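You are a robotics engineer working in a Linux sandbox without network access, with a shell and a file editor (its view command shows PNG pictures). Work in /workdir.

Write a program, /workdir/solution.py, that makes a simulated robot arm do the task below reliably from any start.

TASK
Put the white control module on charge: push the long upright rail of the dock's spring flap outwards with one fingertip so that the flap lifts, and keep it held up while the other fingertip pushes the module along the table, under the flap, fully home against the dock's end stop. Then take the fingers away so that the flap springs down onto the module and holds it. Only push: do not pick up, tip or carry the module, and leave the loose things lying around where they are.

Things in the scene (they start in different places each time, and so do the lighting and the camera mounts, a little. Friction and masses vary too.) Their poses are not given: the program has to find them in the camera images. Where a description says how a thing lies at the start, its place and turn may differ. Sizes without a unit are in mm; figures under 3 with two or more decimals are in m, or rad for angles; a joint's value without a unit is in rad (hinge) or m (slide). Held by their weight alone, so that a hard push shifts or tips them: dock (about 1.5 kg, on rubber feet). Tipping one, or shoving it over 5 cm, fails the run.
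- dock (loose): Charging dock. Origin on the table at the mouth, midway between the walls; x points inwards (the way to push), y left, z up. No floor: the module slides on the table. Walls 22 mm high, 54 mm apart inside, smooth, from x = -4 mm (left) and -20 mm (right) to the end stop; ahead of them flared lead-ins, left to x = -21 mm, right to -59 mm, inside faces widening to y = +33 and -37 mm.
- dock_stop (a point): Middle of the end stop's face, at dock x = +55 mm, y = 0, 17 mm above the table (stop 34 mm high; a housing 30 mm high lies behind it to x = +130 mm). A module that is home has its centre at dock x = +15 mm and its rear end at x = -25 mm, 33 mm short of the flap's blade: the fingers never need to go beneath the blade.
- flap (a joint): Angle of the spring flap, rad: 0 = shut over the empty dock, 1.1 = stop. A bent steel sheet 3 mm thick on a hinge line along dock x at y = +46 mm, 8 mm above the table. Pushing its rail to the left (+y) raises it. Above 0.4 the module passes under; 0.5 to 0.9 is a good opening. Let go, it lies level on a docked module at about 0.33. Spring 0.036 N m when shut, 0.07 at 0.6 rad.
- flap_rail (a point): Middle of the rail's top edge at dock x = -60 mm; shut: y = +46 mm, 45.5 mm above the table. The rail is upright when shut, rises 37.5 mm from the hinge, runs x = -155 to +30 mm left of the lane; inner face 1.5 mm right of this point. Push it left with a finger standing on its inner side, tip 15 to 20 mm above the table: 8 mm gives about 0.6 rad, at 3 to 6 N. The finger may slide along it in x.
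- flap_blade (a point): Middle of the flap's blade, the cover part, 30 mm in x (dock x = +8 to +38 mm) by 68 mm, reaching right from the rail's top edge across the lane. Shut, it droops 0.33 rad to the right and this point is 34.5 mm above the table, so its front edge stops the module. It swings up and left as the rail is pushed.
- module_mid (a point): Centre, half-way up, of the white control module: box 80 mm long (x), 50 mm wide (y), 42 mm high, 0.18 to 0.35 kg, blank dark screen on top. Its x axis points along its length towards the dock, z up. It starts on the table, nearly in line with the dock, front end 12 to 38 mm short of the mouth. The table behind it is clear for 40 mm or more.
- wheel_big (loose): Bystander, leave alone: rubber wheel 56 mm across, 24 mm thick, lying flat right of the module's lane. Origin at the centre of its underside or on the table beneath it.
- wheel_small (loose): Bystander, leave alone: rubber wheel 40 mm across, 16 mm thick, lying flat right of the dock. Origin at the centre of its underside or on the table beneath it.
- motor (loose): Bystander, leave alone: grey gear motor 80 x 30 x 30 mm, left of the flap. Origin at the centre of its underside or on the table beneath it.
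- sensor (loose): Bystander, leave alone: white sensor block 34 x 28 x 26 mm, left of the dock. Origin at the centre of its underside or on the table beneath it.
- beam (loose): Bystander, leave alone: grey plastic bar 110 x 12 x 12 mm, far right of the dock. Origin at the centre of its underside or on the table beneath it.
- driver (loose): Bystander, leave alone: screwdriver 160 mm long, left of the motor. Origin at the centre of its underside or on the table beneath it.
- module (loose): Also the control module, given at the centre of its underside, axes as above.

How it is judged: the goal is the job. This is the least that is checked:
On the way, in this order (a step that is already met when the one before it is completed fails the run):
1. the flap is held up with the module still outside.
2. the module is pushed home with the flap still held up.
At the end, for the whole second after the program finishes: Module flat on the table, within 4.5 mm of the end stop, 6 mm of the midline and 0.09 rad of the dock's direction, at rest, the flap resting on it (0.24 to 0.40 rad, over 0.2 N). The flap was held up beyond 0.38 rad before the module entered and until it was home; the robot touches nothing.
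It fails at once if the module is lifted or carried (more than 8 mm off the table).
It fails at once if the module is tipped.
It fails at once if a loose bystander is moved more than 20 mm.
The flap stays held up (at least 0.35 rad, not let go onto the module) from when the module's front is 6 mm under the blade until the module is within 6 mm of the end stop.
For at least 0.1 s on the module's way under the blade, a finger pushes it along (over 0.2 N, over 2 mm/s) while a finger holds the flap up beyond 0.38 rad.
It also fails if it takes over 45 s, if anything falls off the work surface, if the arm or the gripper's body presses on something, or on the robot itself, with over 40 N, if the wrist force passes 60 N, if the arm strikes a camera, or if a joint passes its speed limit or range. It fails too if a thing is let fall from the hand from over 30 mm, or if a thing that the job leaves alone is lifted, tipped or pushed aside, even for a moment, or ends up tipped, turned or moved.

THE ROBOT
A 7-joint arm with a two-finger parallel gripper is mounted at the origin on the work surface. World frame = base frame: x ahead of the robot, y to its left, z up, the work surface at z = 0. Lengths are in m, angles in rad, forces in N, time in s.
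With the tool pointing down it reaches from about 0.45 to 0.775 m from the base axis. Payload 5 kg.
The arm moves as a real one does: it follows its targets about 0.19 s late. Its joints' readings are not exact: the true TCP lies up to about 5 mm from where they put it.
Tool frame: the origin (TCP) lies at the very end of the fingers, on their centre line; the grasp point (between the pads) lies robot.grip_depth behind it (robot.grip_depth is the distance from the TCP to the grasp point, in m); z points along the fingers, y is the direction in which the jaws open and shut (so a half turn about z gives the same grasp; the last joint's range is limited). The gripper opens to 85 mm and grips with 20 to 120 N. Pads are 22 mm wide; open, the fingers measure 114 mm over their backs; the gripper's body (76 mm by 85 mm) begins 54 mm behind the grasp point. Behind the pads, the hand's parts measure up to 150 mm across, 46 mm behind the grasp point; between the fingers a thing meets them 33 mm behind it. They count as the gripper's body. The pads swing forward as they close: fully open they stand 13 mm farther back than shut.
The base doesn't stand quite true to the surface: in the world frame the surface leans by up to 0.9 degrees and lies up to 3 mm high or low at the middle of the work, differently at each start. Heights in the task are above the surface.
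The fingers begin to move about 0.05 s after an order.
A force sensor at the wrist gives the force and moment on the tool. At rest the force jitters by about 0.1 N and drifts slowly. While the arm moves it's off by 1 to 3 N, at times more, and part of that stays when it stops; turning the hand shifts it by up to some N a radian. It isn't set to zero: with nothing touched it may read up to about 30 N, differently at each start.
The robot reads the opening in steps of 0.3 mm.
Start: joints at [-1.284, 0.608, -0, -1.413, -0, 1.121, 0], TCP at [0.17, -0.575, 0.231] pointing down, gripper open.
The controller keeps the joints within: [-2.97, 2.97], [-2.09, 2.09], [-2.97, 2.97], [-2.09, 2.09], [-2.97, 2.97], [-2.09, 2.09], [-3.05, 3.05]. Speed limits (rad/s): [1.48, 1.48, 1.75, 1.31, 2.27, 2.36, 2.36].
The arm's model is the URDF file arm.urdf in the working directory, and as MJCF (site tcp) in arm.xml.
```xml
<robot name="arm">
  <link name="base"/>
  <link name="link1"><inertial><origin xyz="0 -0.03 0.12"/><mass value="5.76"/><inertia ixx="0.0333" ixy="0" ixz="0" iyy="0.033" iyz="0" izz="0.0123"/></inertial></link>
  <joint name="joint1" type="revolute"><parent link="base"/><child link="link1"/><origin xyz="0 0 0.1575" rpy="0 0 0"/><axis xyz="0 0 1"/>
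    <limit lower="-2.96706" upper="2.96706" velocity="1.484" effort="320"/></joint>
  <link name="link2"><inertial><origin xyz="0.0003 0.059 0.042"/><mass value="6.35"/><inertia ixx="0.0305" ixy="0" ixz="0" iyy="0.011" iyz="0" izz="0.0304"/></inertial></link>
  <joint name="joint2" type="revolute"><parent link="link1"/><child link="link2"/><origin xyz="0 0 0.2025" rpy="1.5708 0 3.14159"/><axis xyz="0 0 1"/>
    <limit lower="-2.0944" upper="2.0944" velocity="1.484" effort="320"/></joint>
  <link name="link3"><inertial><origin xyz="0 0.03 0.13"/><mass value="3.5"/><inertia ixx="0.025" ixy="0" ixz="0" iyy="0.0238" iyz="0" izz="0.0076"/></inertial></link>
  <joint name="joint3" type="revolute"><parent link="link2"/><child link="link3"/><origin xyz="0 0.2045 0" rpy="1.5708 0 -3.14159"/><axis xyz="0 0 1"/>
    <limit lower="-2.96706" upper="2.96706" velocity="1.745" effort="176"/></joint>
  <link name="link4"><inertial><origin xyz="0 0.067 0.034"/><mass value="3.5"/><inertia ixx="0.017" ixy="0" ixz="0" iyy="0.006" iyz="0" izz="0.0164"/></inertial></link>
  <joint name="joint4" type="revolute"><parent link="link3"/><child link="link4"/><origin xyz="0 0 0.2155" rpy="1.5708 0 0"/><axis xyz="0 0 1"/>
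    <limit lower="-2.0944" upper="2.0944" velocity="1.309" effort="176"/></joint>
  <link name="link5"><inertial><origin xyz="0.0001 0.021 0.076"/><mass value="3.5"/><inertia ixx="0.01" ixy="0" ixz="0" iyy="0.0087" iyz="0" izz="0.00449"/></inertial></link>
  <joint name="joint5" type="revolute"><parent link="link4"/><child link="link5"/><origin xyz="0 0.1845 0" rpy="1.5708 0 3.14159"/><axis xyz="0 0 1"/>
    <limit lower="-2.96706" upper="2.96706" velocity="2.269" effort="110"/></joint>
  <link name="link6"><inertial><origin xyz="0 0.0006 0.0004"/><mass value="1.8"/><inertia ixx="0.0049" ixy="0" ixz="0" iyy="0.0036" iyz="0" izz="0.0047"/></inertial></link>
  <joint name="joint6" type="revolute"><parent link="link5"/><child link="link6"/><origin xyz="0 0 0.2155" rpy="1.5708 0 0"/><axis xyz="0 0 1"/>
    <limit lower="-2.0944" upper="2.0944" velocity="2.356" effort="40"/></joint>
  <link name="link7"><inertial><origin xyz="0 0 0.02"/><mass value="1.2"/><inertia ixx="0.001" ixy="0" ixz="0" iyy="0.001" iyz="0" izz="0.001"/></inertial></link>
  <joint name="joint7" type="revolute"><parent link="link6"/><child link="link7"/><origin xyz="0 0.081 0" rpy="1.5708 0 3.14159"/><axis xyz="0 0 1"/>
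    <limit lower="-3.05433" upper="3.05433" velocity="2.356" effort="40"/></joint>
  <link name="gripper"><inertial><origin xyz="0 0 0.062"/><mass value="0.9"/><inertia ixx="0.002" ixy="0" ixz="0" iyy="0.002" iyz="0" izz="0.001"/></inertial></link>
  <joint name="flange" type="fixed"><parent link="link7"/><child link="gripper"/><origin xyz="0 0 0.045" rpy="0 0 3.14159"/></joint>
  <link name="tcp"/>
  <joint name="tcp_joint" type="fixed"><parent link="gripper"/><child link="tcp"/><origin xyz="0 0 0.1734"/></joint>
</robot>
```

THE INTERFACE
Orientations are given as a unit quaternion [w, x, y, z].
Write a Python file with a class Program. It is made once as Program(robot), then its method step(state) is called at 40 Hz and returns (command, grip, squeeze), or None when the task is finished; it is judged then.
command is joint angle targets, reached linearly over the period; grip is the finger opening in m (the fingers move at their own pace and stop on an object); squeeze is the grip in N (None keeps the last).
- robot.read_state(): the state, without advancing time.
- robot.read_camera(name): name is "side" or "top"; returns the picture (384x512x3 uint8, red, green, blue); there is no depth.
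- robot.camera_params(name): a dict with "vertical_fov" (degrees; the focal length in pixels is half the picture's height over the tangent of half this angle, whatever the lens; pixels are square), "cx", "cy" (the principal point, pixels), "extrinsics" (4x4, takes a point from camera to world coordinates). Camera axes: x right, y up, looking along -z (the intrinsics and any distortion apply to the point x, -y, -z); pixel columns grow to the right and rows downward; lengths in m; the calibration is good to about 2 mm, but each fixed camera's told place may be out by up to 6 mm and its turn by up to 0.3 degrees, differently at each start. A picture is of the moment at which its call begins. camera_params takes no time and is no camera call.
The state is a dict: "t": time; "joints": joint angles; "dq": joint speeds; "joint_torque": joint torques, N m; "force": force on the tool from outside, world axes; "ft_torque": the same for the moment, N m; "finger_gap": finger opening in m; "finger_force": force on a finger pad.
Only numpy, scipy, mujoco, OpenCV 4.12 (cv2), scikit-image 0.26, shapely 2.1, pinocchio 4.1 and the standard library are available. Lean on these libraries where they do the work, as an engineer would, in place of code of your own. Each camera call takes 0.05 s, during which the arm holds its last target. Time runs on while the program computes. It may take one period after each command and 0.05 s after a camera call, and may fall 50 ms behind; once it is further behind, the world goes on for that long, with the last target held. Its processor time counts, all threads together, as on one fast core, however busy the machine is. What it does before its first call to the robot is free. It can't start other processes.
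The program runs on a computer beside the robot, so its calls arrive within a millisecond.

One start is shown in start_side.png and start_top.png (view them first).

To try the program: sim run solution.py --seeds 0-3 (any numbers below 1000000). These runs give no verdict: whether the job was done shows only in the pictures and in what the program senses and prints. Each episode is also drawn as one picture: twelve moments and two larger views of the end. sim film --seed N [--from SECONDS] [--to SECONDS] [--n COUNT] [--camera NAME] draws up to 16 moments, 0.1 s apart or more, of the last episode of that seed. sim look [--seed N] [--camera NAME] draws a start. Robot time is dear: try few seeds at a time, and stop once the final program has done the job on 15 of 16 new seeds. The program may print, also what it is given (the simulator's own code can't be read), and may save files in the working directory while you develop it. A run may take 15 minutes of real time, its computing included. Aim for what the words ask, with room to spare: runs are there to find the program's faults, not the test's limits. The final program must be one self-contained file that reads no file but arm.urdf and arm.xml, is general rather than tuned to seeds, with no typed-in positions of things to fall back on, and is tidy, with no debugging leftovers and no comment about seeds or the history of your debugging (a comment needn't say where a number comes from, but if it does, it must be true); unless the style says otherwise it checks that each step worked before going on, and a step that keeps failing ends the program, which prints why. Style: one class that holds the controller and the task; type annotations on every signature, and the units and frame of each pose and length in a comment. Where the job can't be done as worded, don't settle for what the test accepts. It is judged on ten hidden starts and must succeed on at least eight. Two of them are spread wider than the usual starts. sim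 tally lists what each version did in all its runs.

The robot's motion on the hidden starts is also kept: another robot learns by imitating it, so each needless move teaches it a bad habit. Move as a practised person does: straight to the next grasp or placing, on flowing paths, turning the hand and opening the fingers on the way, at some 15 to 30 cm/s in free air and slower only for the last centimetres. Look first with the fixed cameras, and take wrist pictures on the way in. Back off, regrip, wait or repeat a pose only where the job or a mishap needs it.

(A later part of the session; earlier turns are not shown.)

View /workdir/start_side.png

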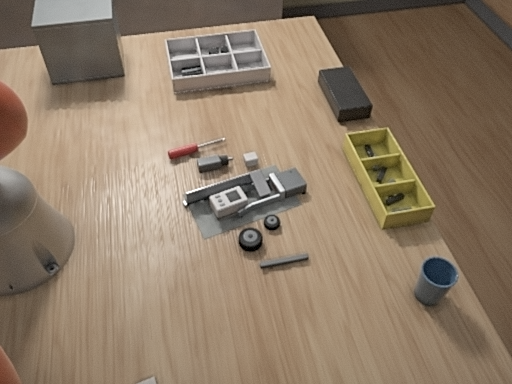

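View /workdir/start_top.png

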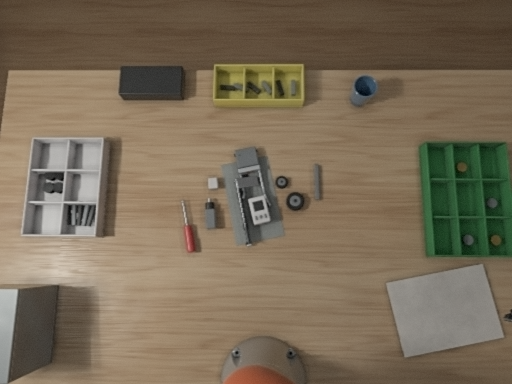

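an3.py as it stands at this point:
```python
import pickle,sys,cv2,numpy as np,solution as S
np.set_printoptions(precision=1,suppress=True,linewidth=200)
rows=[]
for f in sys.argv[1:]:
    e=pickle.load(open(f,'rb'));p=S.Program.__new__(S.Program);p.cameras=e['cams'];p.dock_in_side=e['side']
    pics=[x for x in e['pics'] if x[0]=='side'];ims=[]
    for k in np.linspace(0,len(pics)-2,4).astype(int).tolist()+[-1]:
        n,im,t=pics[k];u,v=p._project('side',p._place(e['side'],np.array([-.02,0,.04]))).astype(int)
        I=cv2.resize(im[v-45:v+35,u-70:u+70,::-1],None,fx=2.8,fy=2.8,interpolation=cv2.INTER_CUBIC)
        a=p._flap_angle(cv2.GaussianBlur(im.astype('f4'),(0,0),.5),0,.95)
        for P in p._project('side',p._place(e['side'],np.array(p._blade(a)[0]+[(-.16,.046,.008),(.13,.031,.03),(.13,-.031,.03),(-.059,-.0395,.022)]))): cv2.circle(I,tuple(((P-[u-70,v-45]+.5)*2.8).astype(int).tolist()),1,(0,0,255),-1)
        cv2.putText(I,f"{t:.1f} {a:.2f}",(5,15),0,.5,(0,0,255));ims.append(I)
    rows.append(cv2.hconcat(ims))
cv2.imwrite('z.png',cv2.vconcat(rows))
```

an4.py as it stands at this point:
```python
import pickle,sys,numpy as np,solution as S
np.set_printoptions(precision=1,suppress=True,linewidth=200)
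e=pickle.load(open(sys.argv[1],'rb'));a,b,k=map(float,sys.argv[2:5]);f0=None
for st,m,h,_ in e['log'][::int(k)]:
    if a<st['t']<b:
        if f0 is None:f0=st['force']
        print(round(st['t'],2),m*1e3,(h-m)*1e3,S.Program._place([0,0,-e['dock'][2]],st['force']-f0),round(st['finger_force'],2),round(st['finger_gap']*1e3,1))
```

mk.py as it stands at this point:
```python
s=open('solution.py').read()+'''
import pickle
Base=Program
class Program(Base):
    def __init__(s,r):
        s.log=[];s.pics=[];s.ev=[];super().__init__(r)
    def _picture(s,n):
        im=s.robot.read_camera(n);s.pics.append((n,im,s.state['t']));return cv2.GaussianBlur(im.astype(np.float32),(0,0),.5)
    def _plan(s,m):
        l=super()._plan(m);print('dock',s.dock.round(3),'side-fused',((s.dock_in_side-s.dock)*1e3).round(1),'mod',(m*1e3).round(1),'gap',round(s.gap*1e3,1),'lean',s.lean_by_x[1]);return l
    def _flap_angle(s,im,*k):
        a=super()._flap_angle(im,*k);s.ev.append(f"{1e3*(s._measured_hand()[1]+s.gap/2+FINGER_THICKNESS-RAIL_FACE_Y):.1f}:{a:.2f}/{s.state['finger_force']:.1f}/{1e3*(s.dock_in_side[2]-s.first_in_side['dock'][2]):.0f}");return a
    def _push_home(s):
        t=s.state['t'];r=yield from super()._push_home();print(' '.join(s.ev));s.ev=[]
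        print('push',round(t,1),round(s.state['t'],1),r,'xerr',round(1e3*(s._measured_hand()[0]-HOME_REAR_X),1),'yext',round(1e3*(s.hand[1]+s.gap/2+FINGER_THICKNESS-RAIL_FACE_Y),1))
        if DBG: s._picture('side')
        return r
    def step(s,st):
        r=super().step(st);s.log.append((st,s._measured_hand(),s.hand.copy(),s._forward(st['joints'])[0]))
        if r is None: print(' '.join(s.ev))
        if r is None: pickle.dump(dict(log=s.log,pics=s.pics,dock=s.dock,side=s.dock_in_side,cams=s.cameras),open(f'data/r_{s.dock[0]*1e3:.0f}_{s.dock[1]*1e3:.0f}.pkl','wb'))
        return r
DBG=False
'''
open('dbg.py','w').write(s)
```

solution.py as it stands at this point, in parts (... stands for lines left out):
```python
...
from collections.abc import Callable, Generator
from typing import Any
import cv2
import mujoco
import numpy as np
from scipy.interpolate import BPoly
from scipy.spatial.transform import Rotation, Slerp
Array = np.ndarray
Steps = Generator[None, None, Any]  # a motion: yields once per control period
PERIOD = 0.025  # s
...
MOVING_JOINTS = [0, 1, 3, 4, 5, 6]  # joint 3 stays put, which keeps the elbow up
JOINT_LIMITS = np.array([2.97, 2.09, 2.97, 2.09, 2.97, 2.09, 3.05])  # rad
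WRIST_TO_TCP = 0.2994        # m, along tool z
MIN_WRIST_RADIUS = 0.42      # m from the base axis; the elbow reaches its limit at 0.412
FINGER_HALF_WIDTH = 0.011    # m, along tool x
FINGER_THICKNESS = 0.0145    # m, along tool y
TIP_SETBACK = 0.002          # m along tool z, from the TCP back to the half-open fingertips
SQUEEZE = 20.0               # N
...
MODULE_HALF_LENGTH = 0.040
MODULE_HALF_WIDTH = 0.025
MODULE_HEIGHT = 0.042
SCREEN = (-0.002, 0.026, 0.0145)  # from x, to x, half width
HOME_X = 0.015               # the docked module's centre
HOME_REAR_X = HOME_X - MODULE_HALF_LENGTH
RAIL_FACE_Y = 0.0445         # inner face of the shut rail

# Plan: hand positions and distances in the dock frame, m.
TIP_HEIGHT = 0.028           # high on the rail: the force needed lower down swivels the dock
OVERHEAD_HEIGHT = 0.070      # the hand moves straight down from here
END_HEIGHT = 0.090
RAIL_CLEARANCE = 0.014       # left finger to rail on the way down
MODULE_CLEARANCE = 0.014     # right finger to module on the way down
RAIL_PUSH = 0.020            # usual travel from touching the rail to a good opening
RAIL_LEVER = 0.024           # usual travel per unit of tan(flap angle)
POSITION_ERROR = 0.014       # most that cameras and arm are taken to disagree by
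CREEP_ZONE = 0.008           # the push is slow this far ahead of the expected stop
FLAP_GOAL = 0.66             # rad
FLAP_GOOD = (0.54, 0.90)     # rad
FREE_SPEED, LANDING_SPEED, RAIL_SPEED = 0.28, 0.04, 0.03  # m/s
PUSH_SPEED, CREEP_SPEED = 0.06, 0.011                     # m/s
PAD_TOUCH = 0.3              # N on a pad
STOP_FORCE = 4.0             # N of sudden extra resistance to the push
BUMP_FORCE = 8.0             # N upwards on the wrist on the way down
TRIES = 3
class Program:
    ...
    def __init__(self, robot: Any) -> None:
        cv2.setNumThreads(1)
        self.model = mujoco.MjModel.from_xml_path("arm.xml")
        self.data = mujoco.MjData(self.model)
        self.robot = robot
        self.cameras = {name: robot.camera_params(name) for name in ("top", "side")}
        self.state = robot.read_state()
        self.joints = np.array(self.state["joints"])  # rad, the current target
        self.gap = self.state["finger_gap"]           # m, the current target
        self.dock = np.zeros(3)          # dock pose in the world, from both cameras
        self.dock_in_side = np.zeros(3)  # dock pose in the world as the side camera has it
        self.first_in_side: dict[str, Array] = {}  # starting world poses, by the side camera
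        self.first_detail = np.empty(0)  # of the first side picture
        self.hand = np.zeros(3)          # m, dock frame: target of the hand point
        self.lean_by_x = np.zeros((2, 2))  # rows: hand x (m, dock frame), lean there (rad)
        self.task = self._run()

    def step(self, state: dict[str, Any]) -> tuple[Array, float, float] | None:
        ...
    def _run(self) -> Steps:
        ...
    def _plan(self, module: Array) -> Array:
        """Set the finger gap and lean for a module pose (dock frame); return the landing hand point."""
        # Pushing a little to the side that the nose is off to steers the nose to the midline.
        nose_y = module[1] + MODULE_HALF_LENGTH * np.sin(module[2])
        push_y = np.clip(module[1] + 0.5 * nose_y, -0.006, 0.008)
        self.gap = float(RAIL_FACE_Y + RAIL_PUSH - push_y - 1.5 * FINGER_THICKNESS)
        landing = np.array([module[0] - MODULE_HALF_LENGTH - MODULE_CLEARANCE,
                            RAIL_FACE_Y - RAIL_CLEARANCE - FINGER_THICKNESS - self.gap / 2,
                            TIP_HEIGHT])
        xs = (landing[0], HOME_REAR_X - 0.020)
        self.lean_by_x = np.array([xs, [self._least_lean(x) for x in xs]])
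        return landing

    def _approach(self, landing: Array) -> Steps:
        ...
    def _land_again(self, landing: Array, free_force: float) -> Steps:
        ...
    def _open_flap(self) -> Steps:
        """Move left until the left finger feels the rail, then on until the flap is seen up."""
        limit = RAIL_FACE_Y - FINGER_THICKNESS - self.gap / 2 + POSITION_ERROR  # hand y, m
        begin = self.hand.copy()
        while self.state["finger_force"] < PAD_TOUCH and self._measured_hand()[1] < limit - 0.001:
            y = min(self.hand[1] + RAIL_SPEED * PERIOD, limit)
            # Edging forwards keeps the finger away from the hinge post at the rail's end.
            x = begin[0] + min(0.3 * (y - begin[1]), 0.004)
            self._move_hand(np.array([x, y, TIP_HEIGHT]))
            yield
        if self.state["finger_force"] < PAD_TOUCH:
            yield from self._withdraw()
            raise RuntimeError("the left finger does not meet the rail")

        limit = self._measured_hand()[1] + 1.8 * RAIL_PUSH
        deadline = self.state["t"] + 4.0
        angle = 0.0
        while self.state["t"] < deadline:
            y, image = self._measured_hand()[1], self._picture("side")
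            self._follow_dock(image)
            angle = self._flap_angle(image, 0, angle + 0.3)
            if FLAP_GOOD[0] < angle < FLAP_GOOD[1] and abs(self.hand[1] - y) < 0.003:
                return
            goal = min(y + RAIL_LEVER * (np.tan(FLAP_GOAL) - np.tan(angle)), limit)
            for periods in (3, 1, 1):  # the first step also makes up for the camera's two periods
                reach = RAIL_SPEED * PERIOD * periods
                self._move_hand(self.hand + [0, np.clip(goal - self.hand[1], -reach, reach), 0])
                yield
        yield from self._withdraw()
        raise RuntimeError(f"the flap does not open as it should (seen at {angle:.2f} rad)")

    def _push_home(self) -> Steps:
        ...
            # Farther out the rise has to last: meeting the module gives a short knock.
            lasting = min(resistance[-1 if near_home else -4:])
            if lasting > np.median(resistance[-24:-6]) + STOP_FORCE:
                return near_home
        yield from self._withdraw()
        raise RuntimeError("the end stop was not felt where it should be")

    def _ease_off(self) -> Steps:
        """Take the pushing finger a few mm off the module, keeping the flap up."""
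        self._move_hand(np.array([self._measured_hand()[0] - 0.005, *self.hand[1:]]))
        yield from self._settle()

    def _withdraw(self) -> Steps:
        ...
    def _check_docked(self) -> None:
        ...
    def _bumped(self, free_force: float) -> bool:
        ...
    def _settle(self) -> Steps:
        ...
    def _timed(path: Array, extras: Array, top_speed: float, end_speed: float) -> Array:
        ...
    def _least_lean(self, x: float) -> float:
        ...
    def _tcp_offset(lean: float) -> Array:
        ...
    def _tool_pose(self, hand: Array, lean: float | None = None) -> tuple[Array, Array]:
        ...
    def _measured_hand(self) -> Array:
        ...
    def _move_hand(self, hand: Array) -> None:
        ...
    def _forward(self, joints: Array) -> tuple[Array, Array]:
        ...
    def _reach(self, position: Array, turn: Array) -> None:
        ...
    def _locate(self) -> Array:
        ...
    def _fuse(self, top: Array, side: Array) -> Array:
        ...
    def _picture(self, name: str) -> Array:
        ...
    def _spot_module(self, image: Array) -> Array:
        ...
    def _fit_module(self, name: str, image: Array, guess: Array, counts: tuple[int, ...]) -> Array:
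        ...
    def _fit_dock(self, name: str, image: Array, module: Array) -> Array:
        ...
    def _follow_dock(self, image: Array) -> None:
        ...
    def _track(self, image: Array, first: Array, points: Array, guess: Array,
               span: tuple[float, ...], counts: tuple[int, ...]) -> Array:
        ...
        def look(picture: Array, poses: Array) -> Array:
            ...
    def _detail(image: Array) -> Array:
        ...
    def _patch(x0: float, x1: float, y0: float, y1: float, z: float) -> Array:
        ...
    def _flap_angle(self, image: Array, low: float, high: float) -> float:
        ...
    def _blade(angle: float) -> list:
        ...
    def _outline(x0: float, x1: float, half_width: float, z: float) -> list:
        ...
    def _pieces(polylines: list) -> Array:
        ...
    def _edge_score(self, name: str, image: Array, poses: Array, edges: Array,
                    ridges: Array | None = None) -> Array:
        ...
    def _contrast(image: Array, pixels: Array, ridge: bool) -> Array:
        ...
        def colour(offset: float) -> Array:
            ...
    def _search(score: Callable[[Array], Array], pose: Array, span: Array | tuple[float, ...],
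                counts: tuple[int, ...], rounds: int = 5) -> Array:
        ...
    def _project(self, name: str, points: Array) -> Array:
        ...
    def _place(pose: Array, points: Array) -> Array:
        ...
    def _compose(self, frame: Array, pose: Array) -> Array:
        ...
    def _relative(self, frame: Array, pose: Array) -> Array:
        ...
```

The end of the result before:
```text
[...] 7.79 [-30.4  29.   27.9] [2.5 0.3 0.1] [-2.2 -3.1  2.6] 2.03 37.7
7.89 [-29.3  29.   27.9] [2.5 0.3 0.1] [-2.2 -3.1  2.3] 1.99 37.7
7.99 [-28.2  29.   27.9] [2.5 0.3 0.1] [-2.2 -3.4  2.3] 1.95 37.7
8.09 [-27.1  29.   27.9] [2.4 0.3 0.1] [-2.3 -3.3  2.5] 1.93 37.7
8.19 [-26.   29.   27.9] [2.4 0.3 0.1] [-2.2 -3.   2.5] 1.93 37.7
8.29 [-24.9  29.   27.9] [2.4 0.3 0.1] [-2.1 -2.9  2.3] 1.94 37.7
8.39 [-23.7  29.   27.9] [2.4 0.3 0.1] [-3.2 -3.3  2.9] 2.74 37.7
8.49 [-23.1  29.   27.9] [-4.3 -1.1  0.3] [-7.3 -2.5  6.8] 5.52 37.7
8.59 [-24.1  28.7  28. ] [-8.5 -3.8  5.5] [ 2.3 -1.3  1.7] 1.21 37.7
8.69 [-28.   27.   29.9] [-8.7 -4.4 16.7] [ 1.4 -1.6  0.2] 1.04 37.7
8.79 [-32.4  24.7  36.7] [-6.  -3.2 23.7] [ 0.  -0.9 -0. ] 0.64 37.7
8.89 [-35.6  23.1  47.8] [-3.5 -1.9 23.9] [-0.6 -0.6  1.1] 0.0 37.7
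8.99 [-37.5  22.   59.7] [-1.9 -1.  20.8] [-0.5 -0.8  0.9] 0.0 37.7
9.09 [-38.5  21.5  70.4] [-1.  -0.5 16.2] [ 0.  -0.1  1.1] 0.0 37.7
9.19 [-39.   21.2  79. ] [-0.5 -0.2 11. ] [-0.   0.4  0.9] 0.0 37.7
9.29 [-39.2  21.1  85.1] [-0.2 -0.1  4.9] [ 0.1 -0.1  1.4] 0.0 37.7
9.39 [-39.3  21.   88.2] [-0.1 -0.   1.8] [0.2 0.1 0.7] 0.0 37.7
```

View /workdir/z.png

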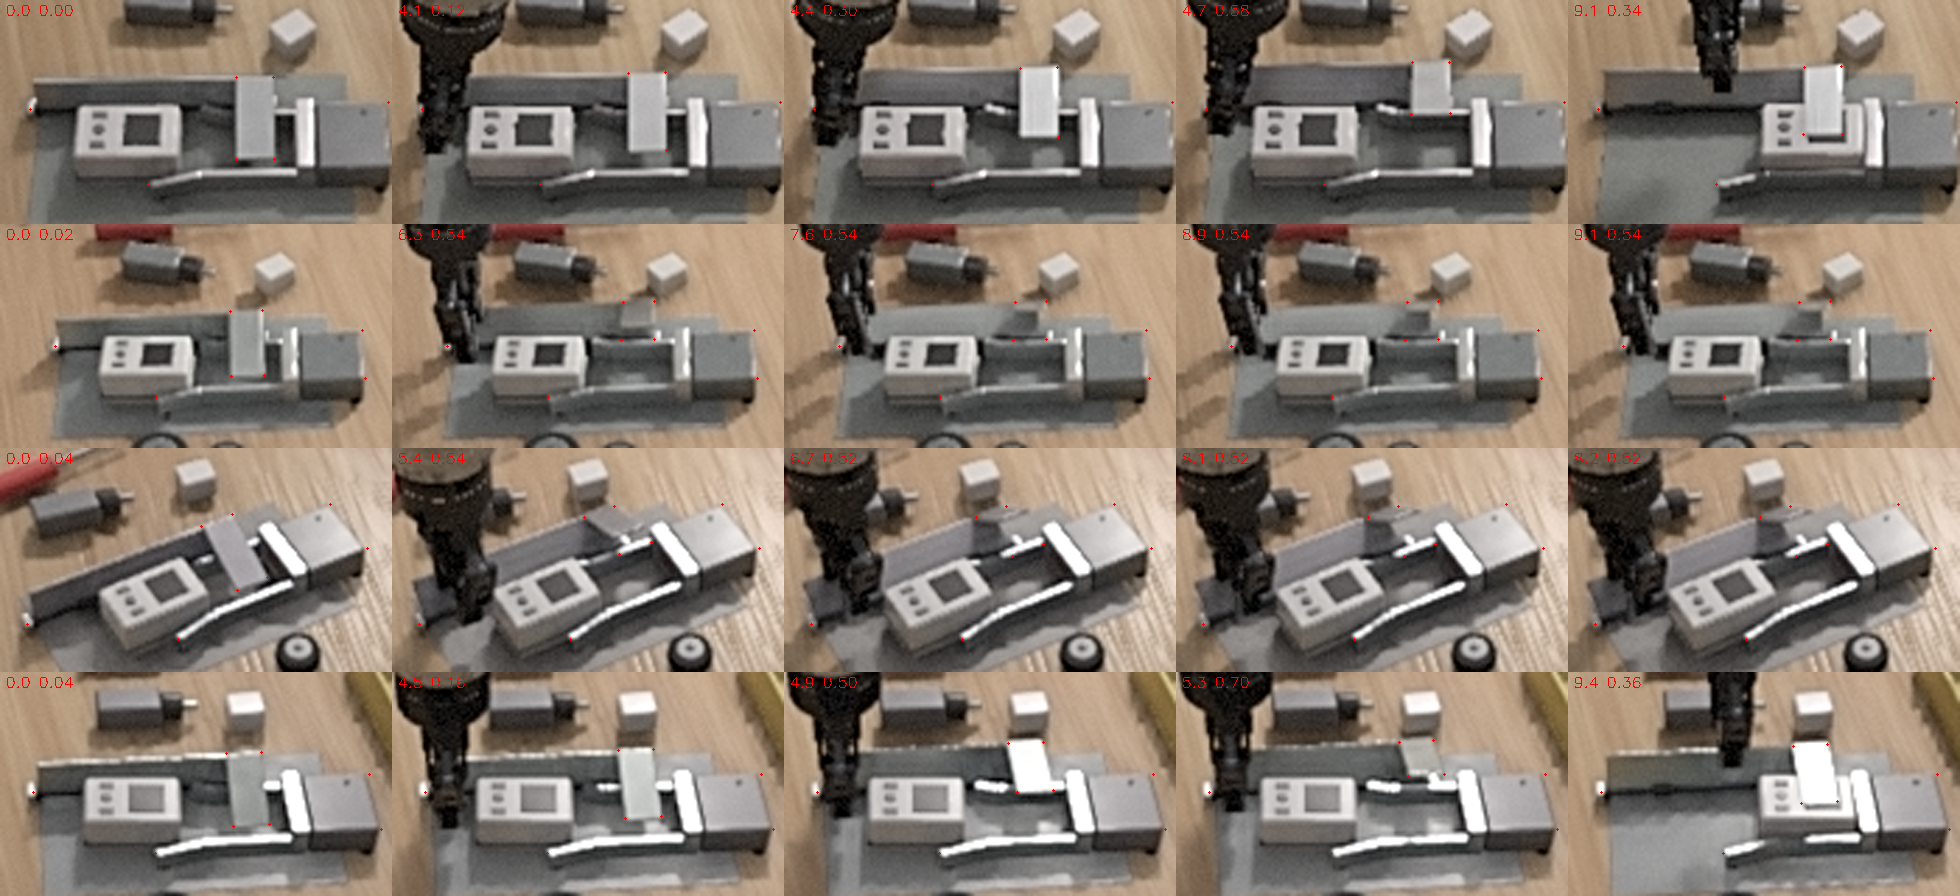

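```bash
cd /workdir; cat > an6.py <<'E'
import pickle,sys,cv2,numpy as np,solution as S
ims=[]
for f in sys.argv[1:]:
    e=pickle.load(open(f,'rb'));p=S.Program.__new__(S.Program);p.cameras=e['cams']
    c=next((m,st) for st,m,h,_ in e['log'] if st['finger_force']>.3);gap=c[1]['finger_gap'];dy=S.RAIL_FACE_Y-(c[0][1]+gap/2+.0145)+.0005
    pics=[x for x in e['pics'] if x[0]=='side'];col=[]
    for n,im,t in (pics[1],pics[-1]):
        m=min(e['log'],key=lambda l:abs(l[0]['t']-t))[1]
        pts=np.array([[m[0]-dx,m[1]+dy-gap/2-w,m[2]+dz] for dx in(0,.022) for w in (0,.007) for dz in (0,)])
        uv=p._project('side',p._place(e['side'],pts));u,v=uv.mean(0).astype(int)
        I=cv2.resize((255*(im[v-30:v+14,u-22:u+22,::-1]/255)**.6).astype('u1'),None,fx=10,fy=10,interpolation=cv2.INTER_CUBIC)
        for P in uv: cv2.circle(I,tuple(((P-[u-22,v-30]+.5)*10).astype(int).tolist()),3,(0,0,255),-1)
        col.append(I)
    ims.append(cv2.vconcat(col))
cv2.imwrite('z.png',cv2.hconcat(ims))
E
python an6.py data/r_*
```

View /workdir/z.png

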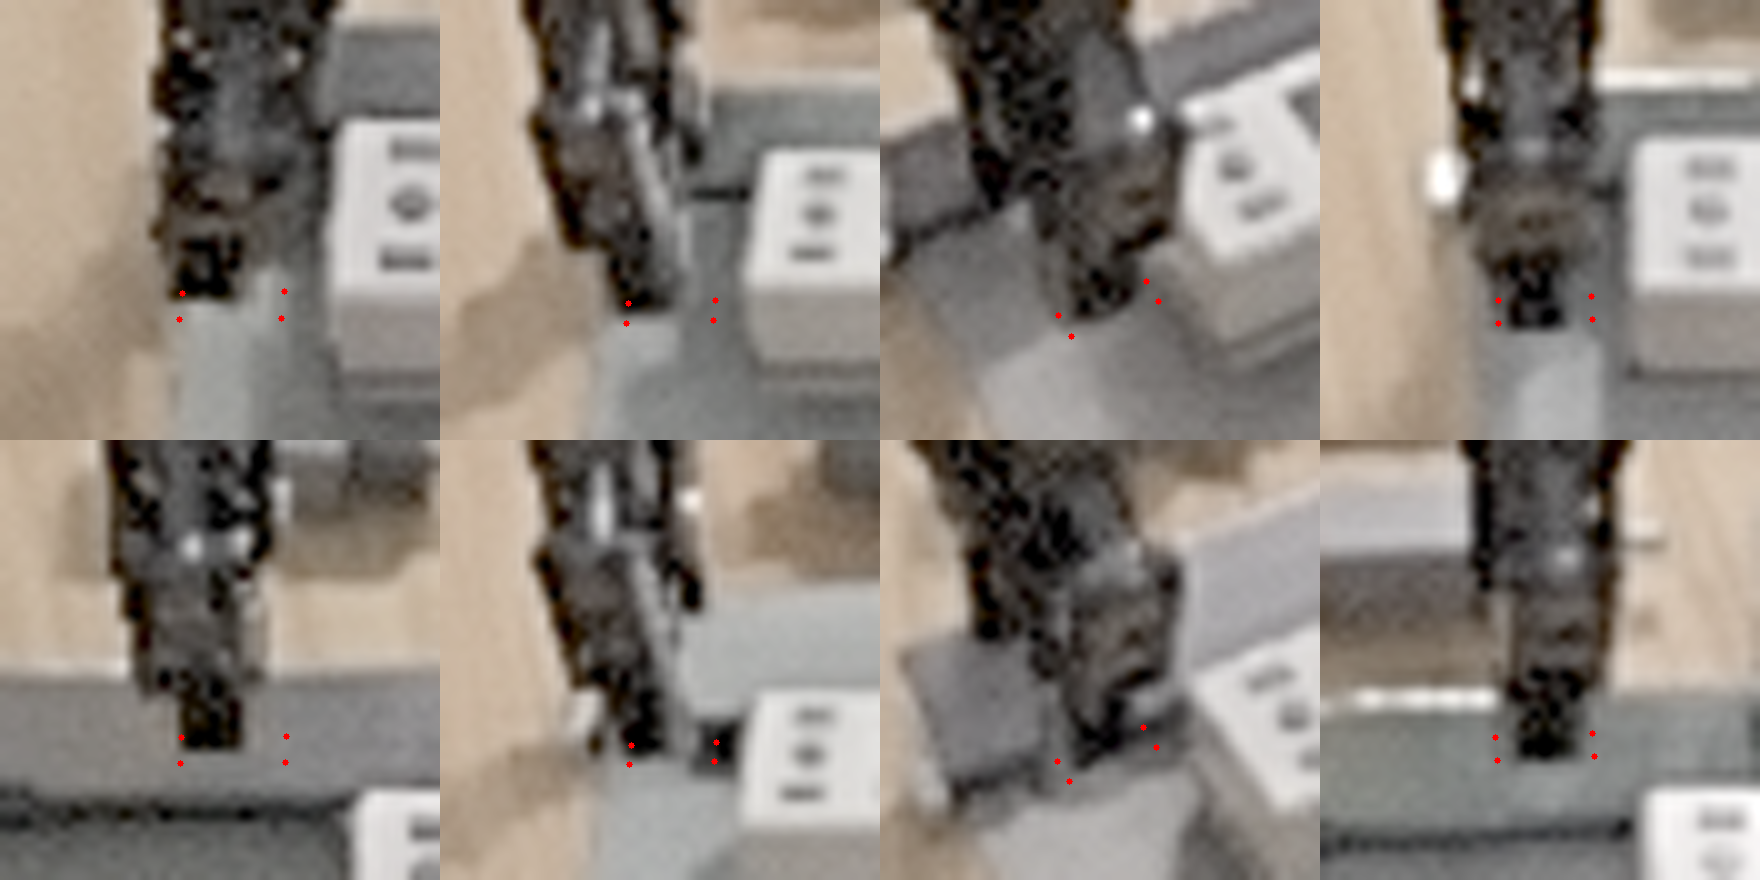

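```bash
cd /workdir; python - <<'E'
s=open('solution.py').read()
def R(a,b):
    global s
    assert s.count(a)==1,a
    s=s.replace(a,b)
R("TIP_HEIGHT = 0.028","TIP_HEIGHT = 0.026")
R("RAIL_LEVER = 0.024           # usual travel per unit of tan(flap angle)","RAIL_TRAVEL_PER_RAD = 0.030  # finger travel per radian of flap")
R("CREEP_ZONE = 0.008","CREEP_ZONE = 0.006")
R("FLAP_GOAL = 0.66 ","FLAP_GOAL = 0.65 ")
R("FLAP_GOOD = (0.54, 0.90)     # rad","FLAP_SEEN_UP = 0.47          # rad; any higher, the blade is hard to tell from the wall behind it")
R("""        self.lean_by_x = np.zeros""","""        self.rear_y = 0.0                # m, dock frame: middle of the module's rear end at the start
        self.flap = 0.0                  # rad, as last seen
        self.lean_by_x = np.zeros""")
R("""        push_y = np.clip""","""        self.rear_y = 2 * module[1] - nose_y
        push_y = np.clip""")
a=s.index("        limit = self._measured_hand()[1] + 1.8");b=s.index("    def _ease_off")
s=s[:a]+'''        limit = self._measured_hand()[1] + 1.6 * RAIL_PUSH
        goal = self.hand[1]
        deadline = self.state["t"] + 3.0
        while True:
            y, image = self._measured_hand()[1], self._picture("side")
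            self._follow_dock(image)
            self.flap = self._flap_angle(image, 0, self.flap + 0.25)
            if self.flap > FLAP_SEEN_UP:
                break
            if self.state["t"] > deadline:
                yield from self._withdraw()
                raise RuntimeError(f"the flap does not open (seen at {self.flap:.2f} rad)")
            goal = min(y + RAIL_TRAVEL_PER_RAD * (FLAP_GOAL - self.flap), limit)
            for periods in (3, 1, 1):  # the first step also makes up for the camera's two periods
                self._sidestep(goal, periods)
                yield
        while abs(goal - self.hand[1]) > 1e-4:
            self._sidestep(goal, 1)
            yield

    def _sidestep(self, y: float, periods: int) -> None:
        """Move the hand's target towards y (m, dock frame) by so many periods' worth."""
        reach = RAIL_SPEED * PERIOD * periods
        self._move_hand(self.hand + [0, np.clip(y - self.hand[1], -reach, reach), 0])

    def _push_home(self) -> Steps:
        """Slide along the rail, pushing the module until it stops. Return whether it is home."""
        inwards = np.array([np.cos(self.dock[2]), np.sin(self.dock[2]), 0])  # world frame
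        swivel = self.dock_in_side[2] - self.first_in_side["dock"][2]  # rad, since the start
        resistance, touch = [-inwards @ self.state["force"]] * 24, [PAD_TOUCH]
        speed = 0.0
        while self.hand[0] < HOME_REAR_X + POSITION_ERROR + 0.003:
            x = self.hand[0]
            to_creep = max(HOME_REAR_X - CREEP_ZONE - x, 0)
            speed = min(speed + 0.12 * PERIOD, PUSH_SPEED, np.sqrt(CREEP_SPEED ** 2 + 0.2 * to_creep))
            advance = speed * PERIOD
            # The module's rear follows the rubber fingertip sideways, so the right finger takes
            # it to the midline. The gap changes to match, and the left finger keeps its line.
            steer = np.diff(np.interp([x, x + advance], STEER_ZONE, [self.rear_y, 0]))[0]
            self.gap -= steer
            self._move_hand(self.hand + [advance, swivel * advance + steer / 2, 0])
            yield
            touch.append(self.state["finger_force"])
            if max(touch[-4:]) < PAD_TOUCH:
                yield from self._withdraw()
                raise RuntimeError("the fingers lost the rail and the module")
            resistance.append(-inwards @ self.state["force"])
            near_home = self._measured_hand()[0] > HOME_REAR_X - POSITION_ERROR
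            # Farther out the rise has to last: meeting the module gives a short knock.
            lasting = min(resistance[-1 if near_home else -4:])
            if lasting > np.median(resistance[-24:-6]) + STOP_FORCE:
                return near_home
        yield from self._withdraw()
        raise RuntimeError("the end stop was not felt where it should be")

'''+s[b:]
R("FLAP_GOAL = ","STEER_ZONE = (-0.075, -0.035)  # hand x between which the walls guide the module's nose\nFLAP_GOAL = ")
open('solution.py','w').write(s)
m=open('mk.py').read()
m=m.replace("if DBG: s._picture('side')","s.ev.append('')")
open('mk.py','w').write(m)
E
rm data/r_*; python mk.py; sim run dbg.py --seeds 12-15 | grep -v drawn; sim run dbg.py --seeds 2-5| grep -v drawn;python an3.py data/r_*.pkl;python an4.py data/r_648_-13.pkl 5 9 4
```

View /workdir/z.png

```text
seed 12: ran (11.27 s, 0.19 s of it while the program computed)
  peaks (forces smoothed over 0.04 s; joint_speed as a share of its limit): {'wrist_N': 10.51, 'joint_speed': 0.39}
  printed:
    dock [ 0.502  0.183 -0.225] side-fused [-3.6  0.5  4.7] mod [-68.5  -3.  -50.6] gap 48.3 lean [0. 0.]
    0.9:0.02/0.6/0 4.3:0.14/0.8/0 7.8:0.22/0.9/-3 11.5:0.34/0.9/0 15.2:0.46/1.1/-3 18.7:0.60/1.1/-3
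    push 5.8 8.9 True xerr 4.9 yext 20.7
    Docked: module 0.1 mm short of the stop, 0.5 mm off the midline, turned 0.03 rad; flap at 0.28 rad.
     12.5:0.28/0.0/-5
seed 13: ran (10.29 s, 0.19 s of it while the program computed)
  peaks (forces smoothed over 0.04 s; joint_speed as a share of its limit): {'wrist_N': 10.11, 'joint_speed': 0.34}
  printed:
    dock [ 0.648 -0.013 -0.17 ] side-fused [ -4.8  -2.1 -16.4] mod [-75.8   4.2 -62.8] gap 37.7 lean [0. 0.]
    -0.6:0.06/0.6/0 2.8:0.16/1.0/0 6.3:0.28/1.1/0 10.0:0.40/1.3/0 13.7:0.54/1.4/0
    push 4.9 8.0 True xerr 2.5 yext 17.5
    Docked: module -0.6 mm short of the stop, -0.4 mm off the midline, turned -0.03 rad; flap at 0.36 rad.
     9.4:0.36/0.0/0
seed 14: ran (10.07 s, 0.19 s of it while the program computed)
  peaks (forces smoothed over 0.04 s; joint_speed as a share of its limit): {'wrist_N': 14.82, 'joint_speed': 0.37}
  printed:
    dock [0.55  0.044 0.256] side-fused [-0.3 -6.6  3.7] mod [-61.2   0.9  35.6] gap 40.6 lean [0. 0.]
    -0.6:0.04/0.7/0 2.8:0.14/0.9/0 6.4:0.26/1.0/0 10.1:0.38/1.1/0 13.8:0.50/1.2/0
    push 4.8 7.7 True xerr 4.0 yext 18.2
    Docked: module 1.1 mm short of the stop, -0.2 mm off the midline, turned 0.04 rad; flap at 0.36 rad.
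     10.0:0.36/0.0/0
seed 15: ran (10.11 s, 0.18 s of it while the program computed)
  peaks (forces smoothed over 0.04 s; joint_speed as a share of its limit): {'wrist_N': 11.03, 'joint_speed': 0.37}
  printed:
    dock [ 0.492 -0.092 -0.205] side-fused [-1.1 -3.9 -9.8] mod [-76.   -1.6  -6.6] gap 45.3 lean [0.22 0.  ]
    1.6:0.02/0.6/0 5.1:0.12/0.8/0 8.6:0.24/0.8/0 12.3:0.32/0.9/0 16.1:0.44/1.0/0 19.7:0.54/1.0/0
    push 4.6 7.8 True xerr 4.2 yext 22.4
    Docked: module 0.2 mm short of the stop, -1.6 mm off the midline, turned 0.01 rad; flap at 0.34 rad.
     14.3:0.34/0.0/-3
4 run
seed 2: ran (9.44 s, 0.22 s of it while the program computed)
  peaks (forces smoothed over 0.04 s; joint_speed as a share of its limit): {'wrist_N': 12.39, 'joint_speed': 0.34}
  printed:
    dock [ 0.634 -0.073 -0.285] side-fused [-0.8  1.9  0.9] mod [-62.4   2.4 -63.8] gap 40.4 lean [0. 0.]
    -1.3:0.00/0.6/0 2.0:0.12/0.9/0 5.6:0.24/1.0/3 9.3:0.38/1.1/3 13.0:0.50/1.3/3
    push 4.8 7.1 True xerr -2.5 yext 17.6
    Docked: module -0.1 mm short of the stop, -0.5 mm off the midline, turned -0.03 rad; flap at 0.34 rad.
     9.4:0.34/0.0/3
seed 3: ran (10.12 s, 0.2 s of it while the program computed)
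  peaks (forces smoothed over 0.04 s; joint_speed as a share of its limit): {'wrist_N': 14.05, 'joint_speed': 0.38}
  printed:
    dock [ 0.511 -0.041  0.061] side-fused [ 0.2 -2.1  5.6] mod [-75.5  -0.6 -58.1] gap 44.8 lean [0.17 0.  ]
    6.1:0.02/0.7/0 9.6:0.12/0.7/0 13.2:0.22/0.8/3 16.9:0.32/0.8/0 20.6:0.42/0.9/0 24.2:0.50/1.0/3
    push 4.8 7.8 True xerr 1.7 yext 27.7
    Docked: module 2.1 mm short of the stop, -1.9 mm off the midline, turned -0.06 rad; flap at 0.34 rad.
     19.6:0.34/0.0/0
seed 4: ran (10.87 s, 0.2 s of it while the program computed)
  peaks (forces smoothed over 0.04 s; joint_speed as a share of its limit): {'wrist_N': 10.08, 'joint_speed': 0.36}
  printed:
    dock [ 0.582  0.106 -0.312] side-fused [-0.1  1.3  0. ] mod [-62.   -1.8 -28.1] gap 46.0 lean [0. 0.]
    1.7:0.02/0.7/0 5.0:0.14/1.1/3 8.5:0.28/1.2/3 12.2:0.42/1.4/5 15.8:0.60/1.5/3
    push 5.5 8.6 True xerr 5.6 yext 19.3
    Docked: module -0.3 mm short of the stop, 0.6 mm off the midline, turned 0.03 rad; flap at 0.36 rad.
     11.1:0.36/0.0/-5
seed 5: ran (10.51 s, 0.21 s of it while the program computed)
  peaks (forces smoothed over 0.04 s; joint_speed as a share of its limit): {'wrist_N': 11.69, 'joint_speed': 0.38}
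  printed:
    dock [ 0.559  0.039 -0.154] side-fused [  0.6   1.4 -12.7] mod [-76.3  -2.  -55.3] gap 46.8 lean [0. 0.]
    0.9:0.06/0.6/0 4.3:0.14/0.9/0 7.9:0.26/1.0/0 11.5:0.38/1.1/0 15.2:0.50/1.3/0
    push 5.1 8.2 True xerr 3.5 yext 19.6
    Docked: module 0.1 mm short of the stop, 0.5 mm off the midline, turned 0.03 rad; flap at 0.36 rad.
     11.5:0.36/0.0/-3
4 run
5.04 [-125.8   26.9   26. ] [0.5 1.7 0. ] [0. 0. 0.] 1.39 37.7
5.14 [-125.7   27.9   26. ] [2.  0.7 0. ] [-0.1  0.1  0.2] 1.41 37.7
5.24 [-125.    28.2   26. ] [4.2 0.4 0. ] [-1.4  0.4  1. ] 1.54 37.7
5.34 [-123.3   28.4   26. ] [6.5 0.3 0. ] [-1.3  0.3  1.5] 1.61 37.7
5.44 [-120.4   28.4   26. ] [8.9 0.2 0. ] [-1.9  0.7  1.1] 1.63 37.7
5.54 [-116.4   28.4   26. ] [10.8  0.2  0. ] [-1.3  0.3  1.6] 1.63 37.7
5.64 [-111.4   28.4   26. ] [11.8  0.2  0. ] [-2.3  0.8  1. ] 1.97 37.7
5.74 [-105.7   28.4   26. ] [12.2  0.2  0. ] [-1.6  0.2  0.7] 2.03 37.7
5.84 [-99.9  28.4  26. ] [12.3  0.2  0. ] [-1.9  1.   1.4] 1.98 37.7
5.94 [-93.9  28.4  25.9] [12.3  0.2  0.1] [-1.9  0.7  1.3] 1.93 37.7
6.04 [-87.9  28.4  25.9] [12.3  0.2  0.1] [-1.2  0.6  0.9] 1.89 37.7
6.14 [-81.9  28.4  25.9] [12.3 -0.3  0.1] [-1.5  0.8  0.5] 1.9 38.0
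6.24 [-75.9  28.3  25.9] [12.3 -0.6  0.1] [-1.8  0.3  1.1] 1.95 38.9
6.34 [-69.9  27.9  25.9] [12.3 -0.8  0.1] [-1.5  0.5  0.6] 1.95 39.9
6.44 [-63.9  27.5  25.9] [12.3 -0.8  0.1] [-1.3  0.1  0.8] 1.91 40.8
6.54 [-57.9  27.   25.9] [12.3 -0.8  0.1] [-0.6  0.5  0.7] 1.85 41.8
6.64 [-51.9  26.5  25.9] [11.4 -0.8  0.1] [-1.7  0.4  0.1] 1.79 42.7
6.74 [-46.2  26.   25.9] [ 9.8 -0.6  0.1] [-2.   0.3 -0.1] 1.73 43.6
6.84 [-41.2  25.6  25.9] [ 7.9 -0.3  0.1] [-1.1  0.6  0.6] 1.67 44.3
6.94 [-37.2  25.3  25.9] [ 5.9 -0.   0.1] [-1.7  1.4 -0.1] 1.63 44.3
7.04 [-34.1  25.2  26. ] [4.  0.1 0. ] [-0.5  0.2  0.3] 1.62 44.3
7.14 [-32.   25.1  25.9] [3.  0.2 0.1] [-0.9  0.9  0.2] 1.63 44.3
7.24 [-30.5  25.1  25.9] [2.6 0.2 0.1] [-1.4  1.   0.3] 1.64 44.3
7.34 [-29.3  25.1  25.9] [2.5 0.2 0.1] [-1.2  0.7  0.2] 1.63 44.3
7.44 [-28.1  25.1  25.9] [2.4 0.2 0.1] [-1.3  0.7  0.3] 1.63 44.3
7.54 [-27.   25.1  25.9] [2.4 0.2 0.1] [-1.3  0.9  0.6] 1.63 44.3
7.64 [-25.9  25.1  25.9] [2.4 0.2 0.1] [-1.4  0.5  0.2] 1.63 44.3
7.74 [-24.8  25.1  25.9] [2.4 0.2 0.1] [-1.2  0.9  0.4] 1.64 44.3
7.84 [-23.7  25.1  25.9] [2.4 0.2 0.1] [-1.3  1.3  0.2] 1.63 44.3
7.94 [-22.6  25.1  25.9] [2.4 0.2 0.1] [-4.2  1.5  0.8] 3.19 44.3
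8.04 [-22.3  25.2  25.9] [-5.4 -1.9  0.9] [-6.3  2.5  4.9] 4.61 44.3
8.14 [-24.   24.5  26.3] [-8.9 -4.1  8. ] [2.1 1.1 0.3] 1.25 44.3
8.24 [-28.2  22.6  29.1] [-8.  -4.1 19.3] [ 1.1  1.  -1.8] 1.02 44.3
8.34 [-32.4  20.4  37.3] [-5.3 -2.8 24.6] [ 0.1  2.  -2. ] 0.66 44.3
8.44 [-35.2  18.9  49.1] [-3.  -1.6 23.9] [ 1.   3.7 -0.5] 0.0 44.3
8.54 [-36.8  18.   61.1] [-1.6 -0.8 20.3] [ 0.3  3.3 -0.4] 0.0 44.3
8.64 [-37.7  17.5  71.6] [-0.8 -0.4 15.7] [1.1 3.2 0.2] 0.0 44.3
8.74 [-38.1  17.3  79.9] [-0.4 -0.2 10.1] [0.5 2.4 0.3] 0.0 44.3
8.84 [-38.3  17.2  85.6] [-0.2 -0.1  4.4] [0.1 2.9 0.1] 0.0 44.3
8.94 [-38.4  17.2  88.4] [-0.1 -0.   1.6] [ 0.3  3.  -0.7] 0.0 44.3
```

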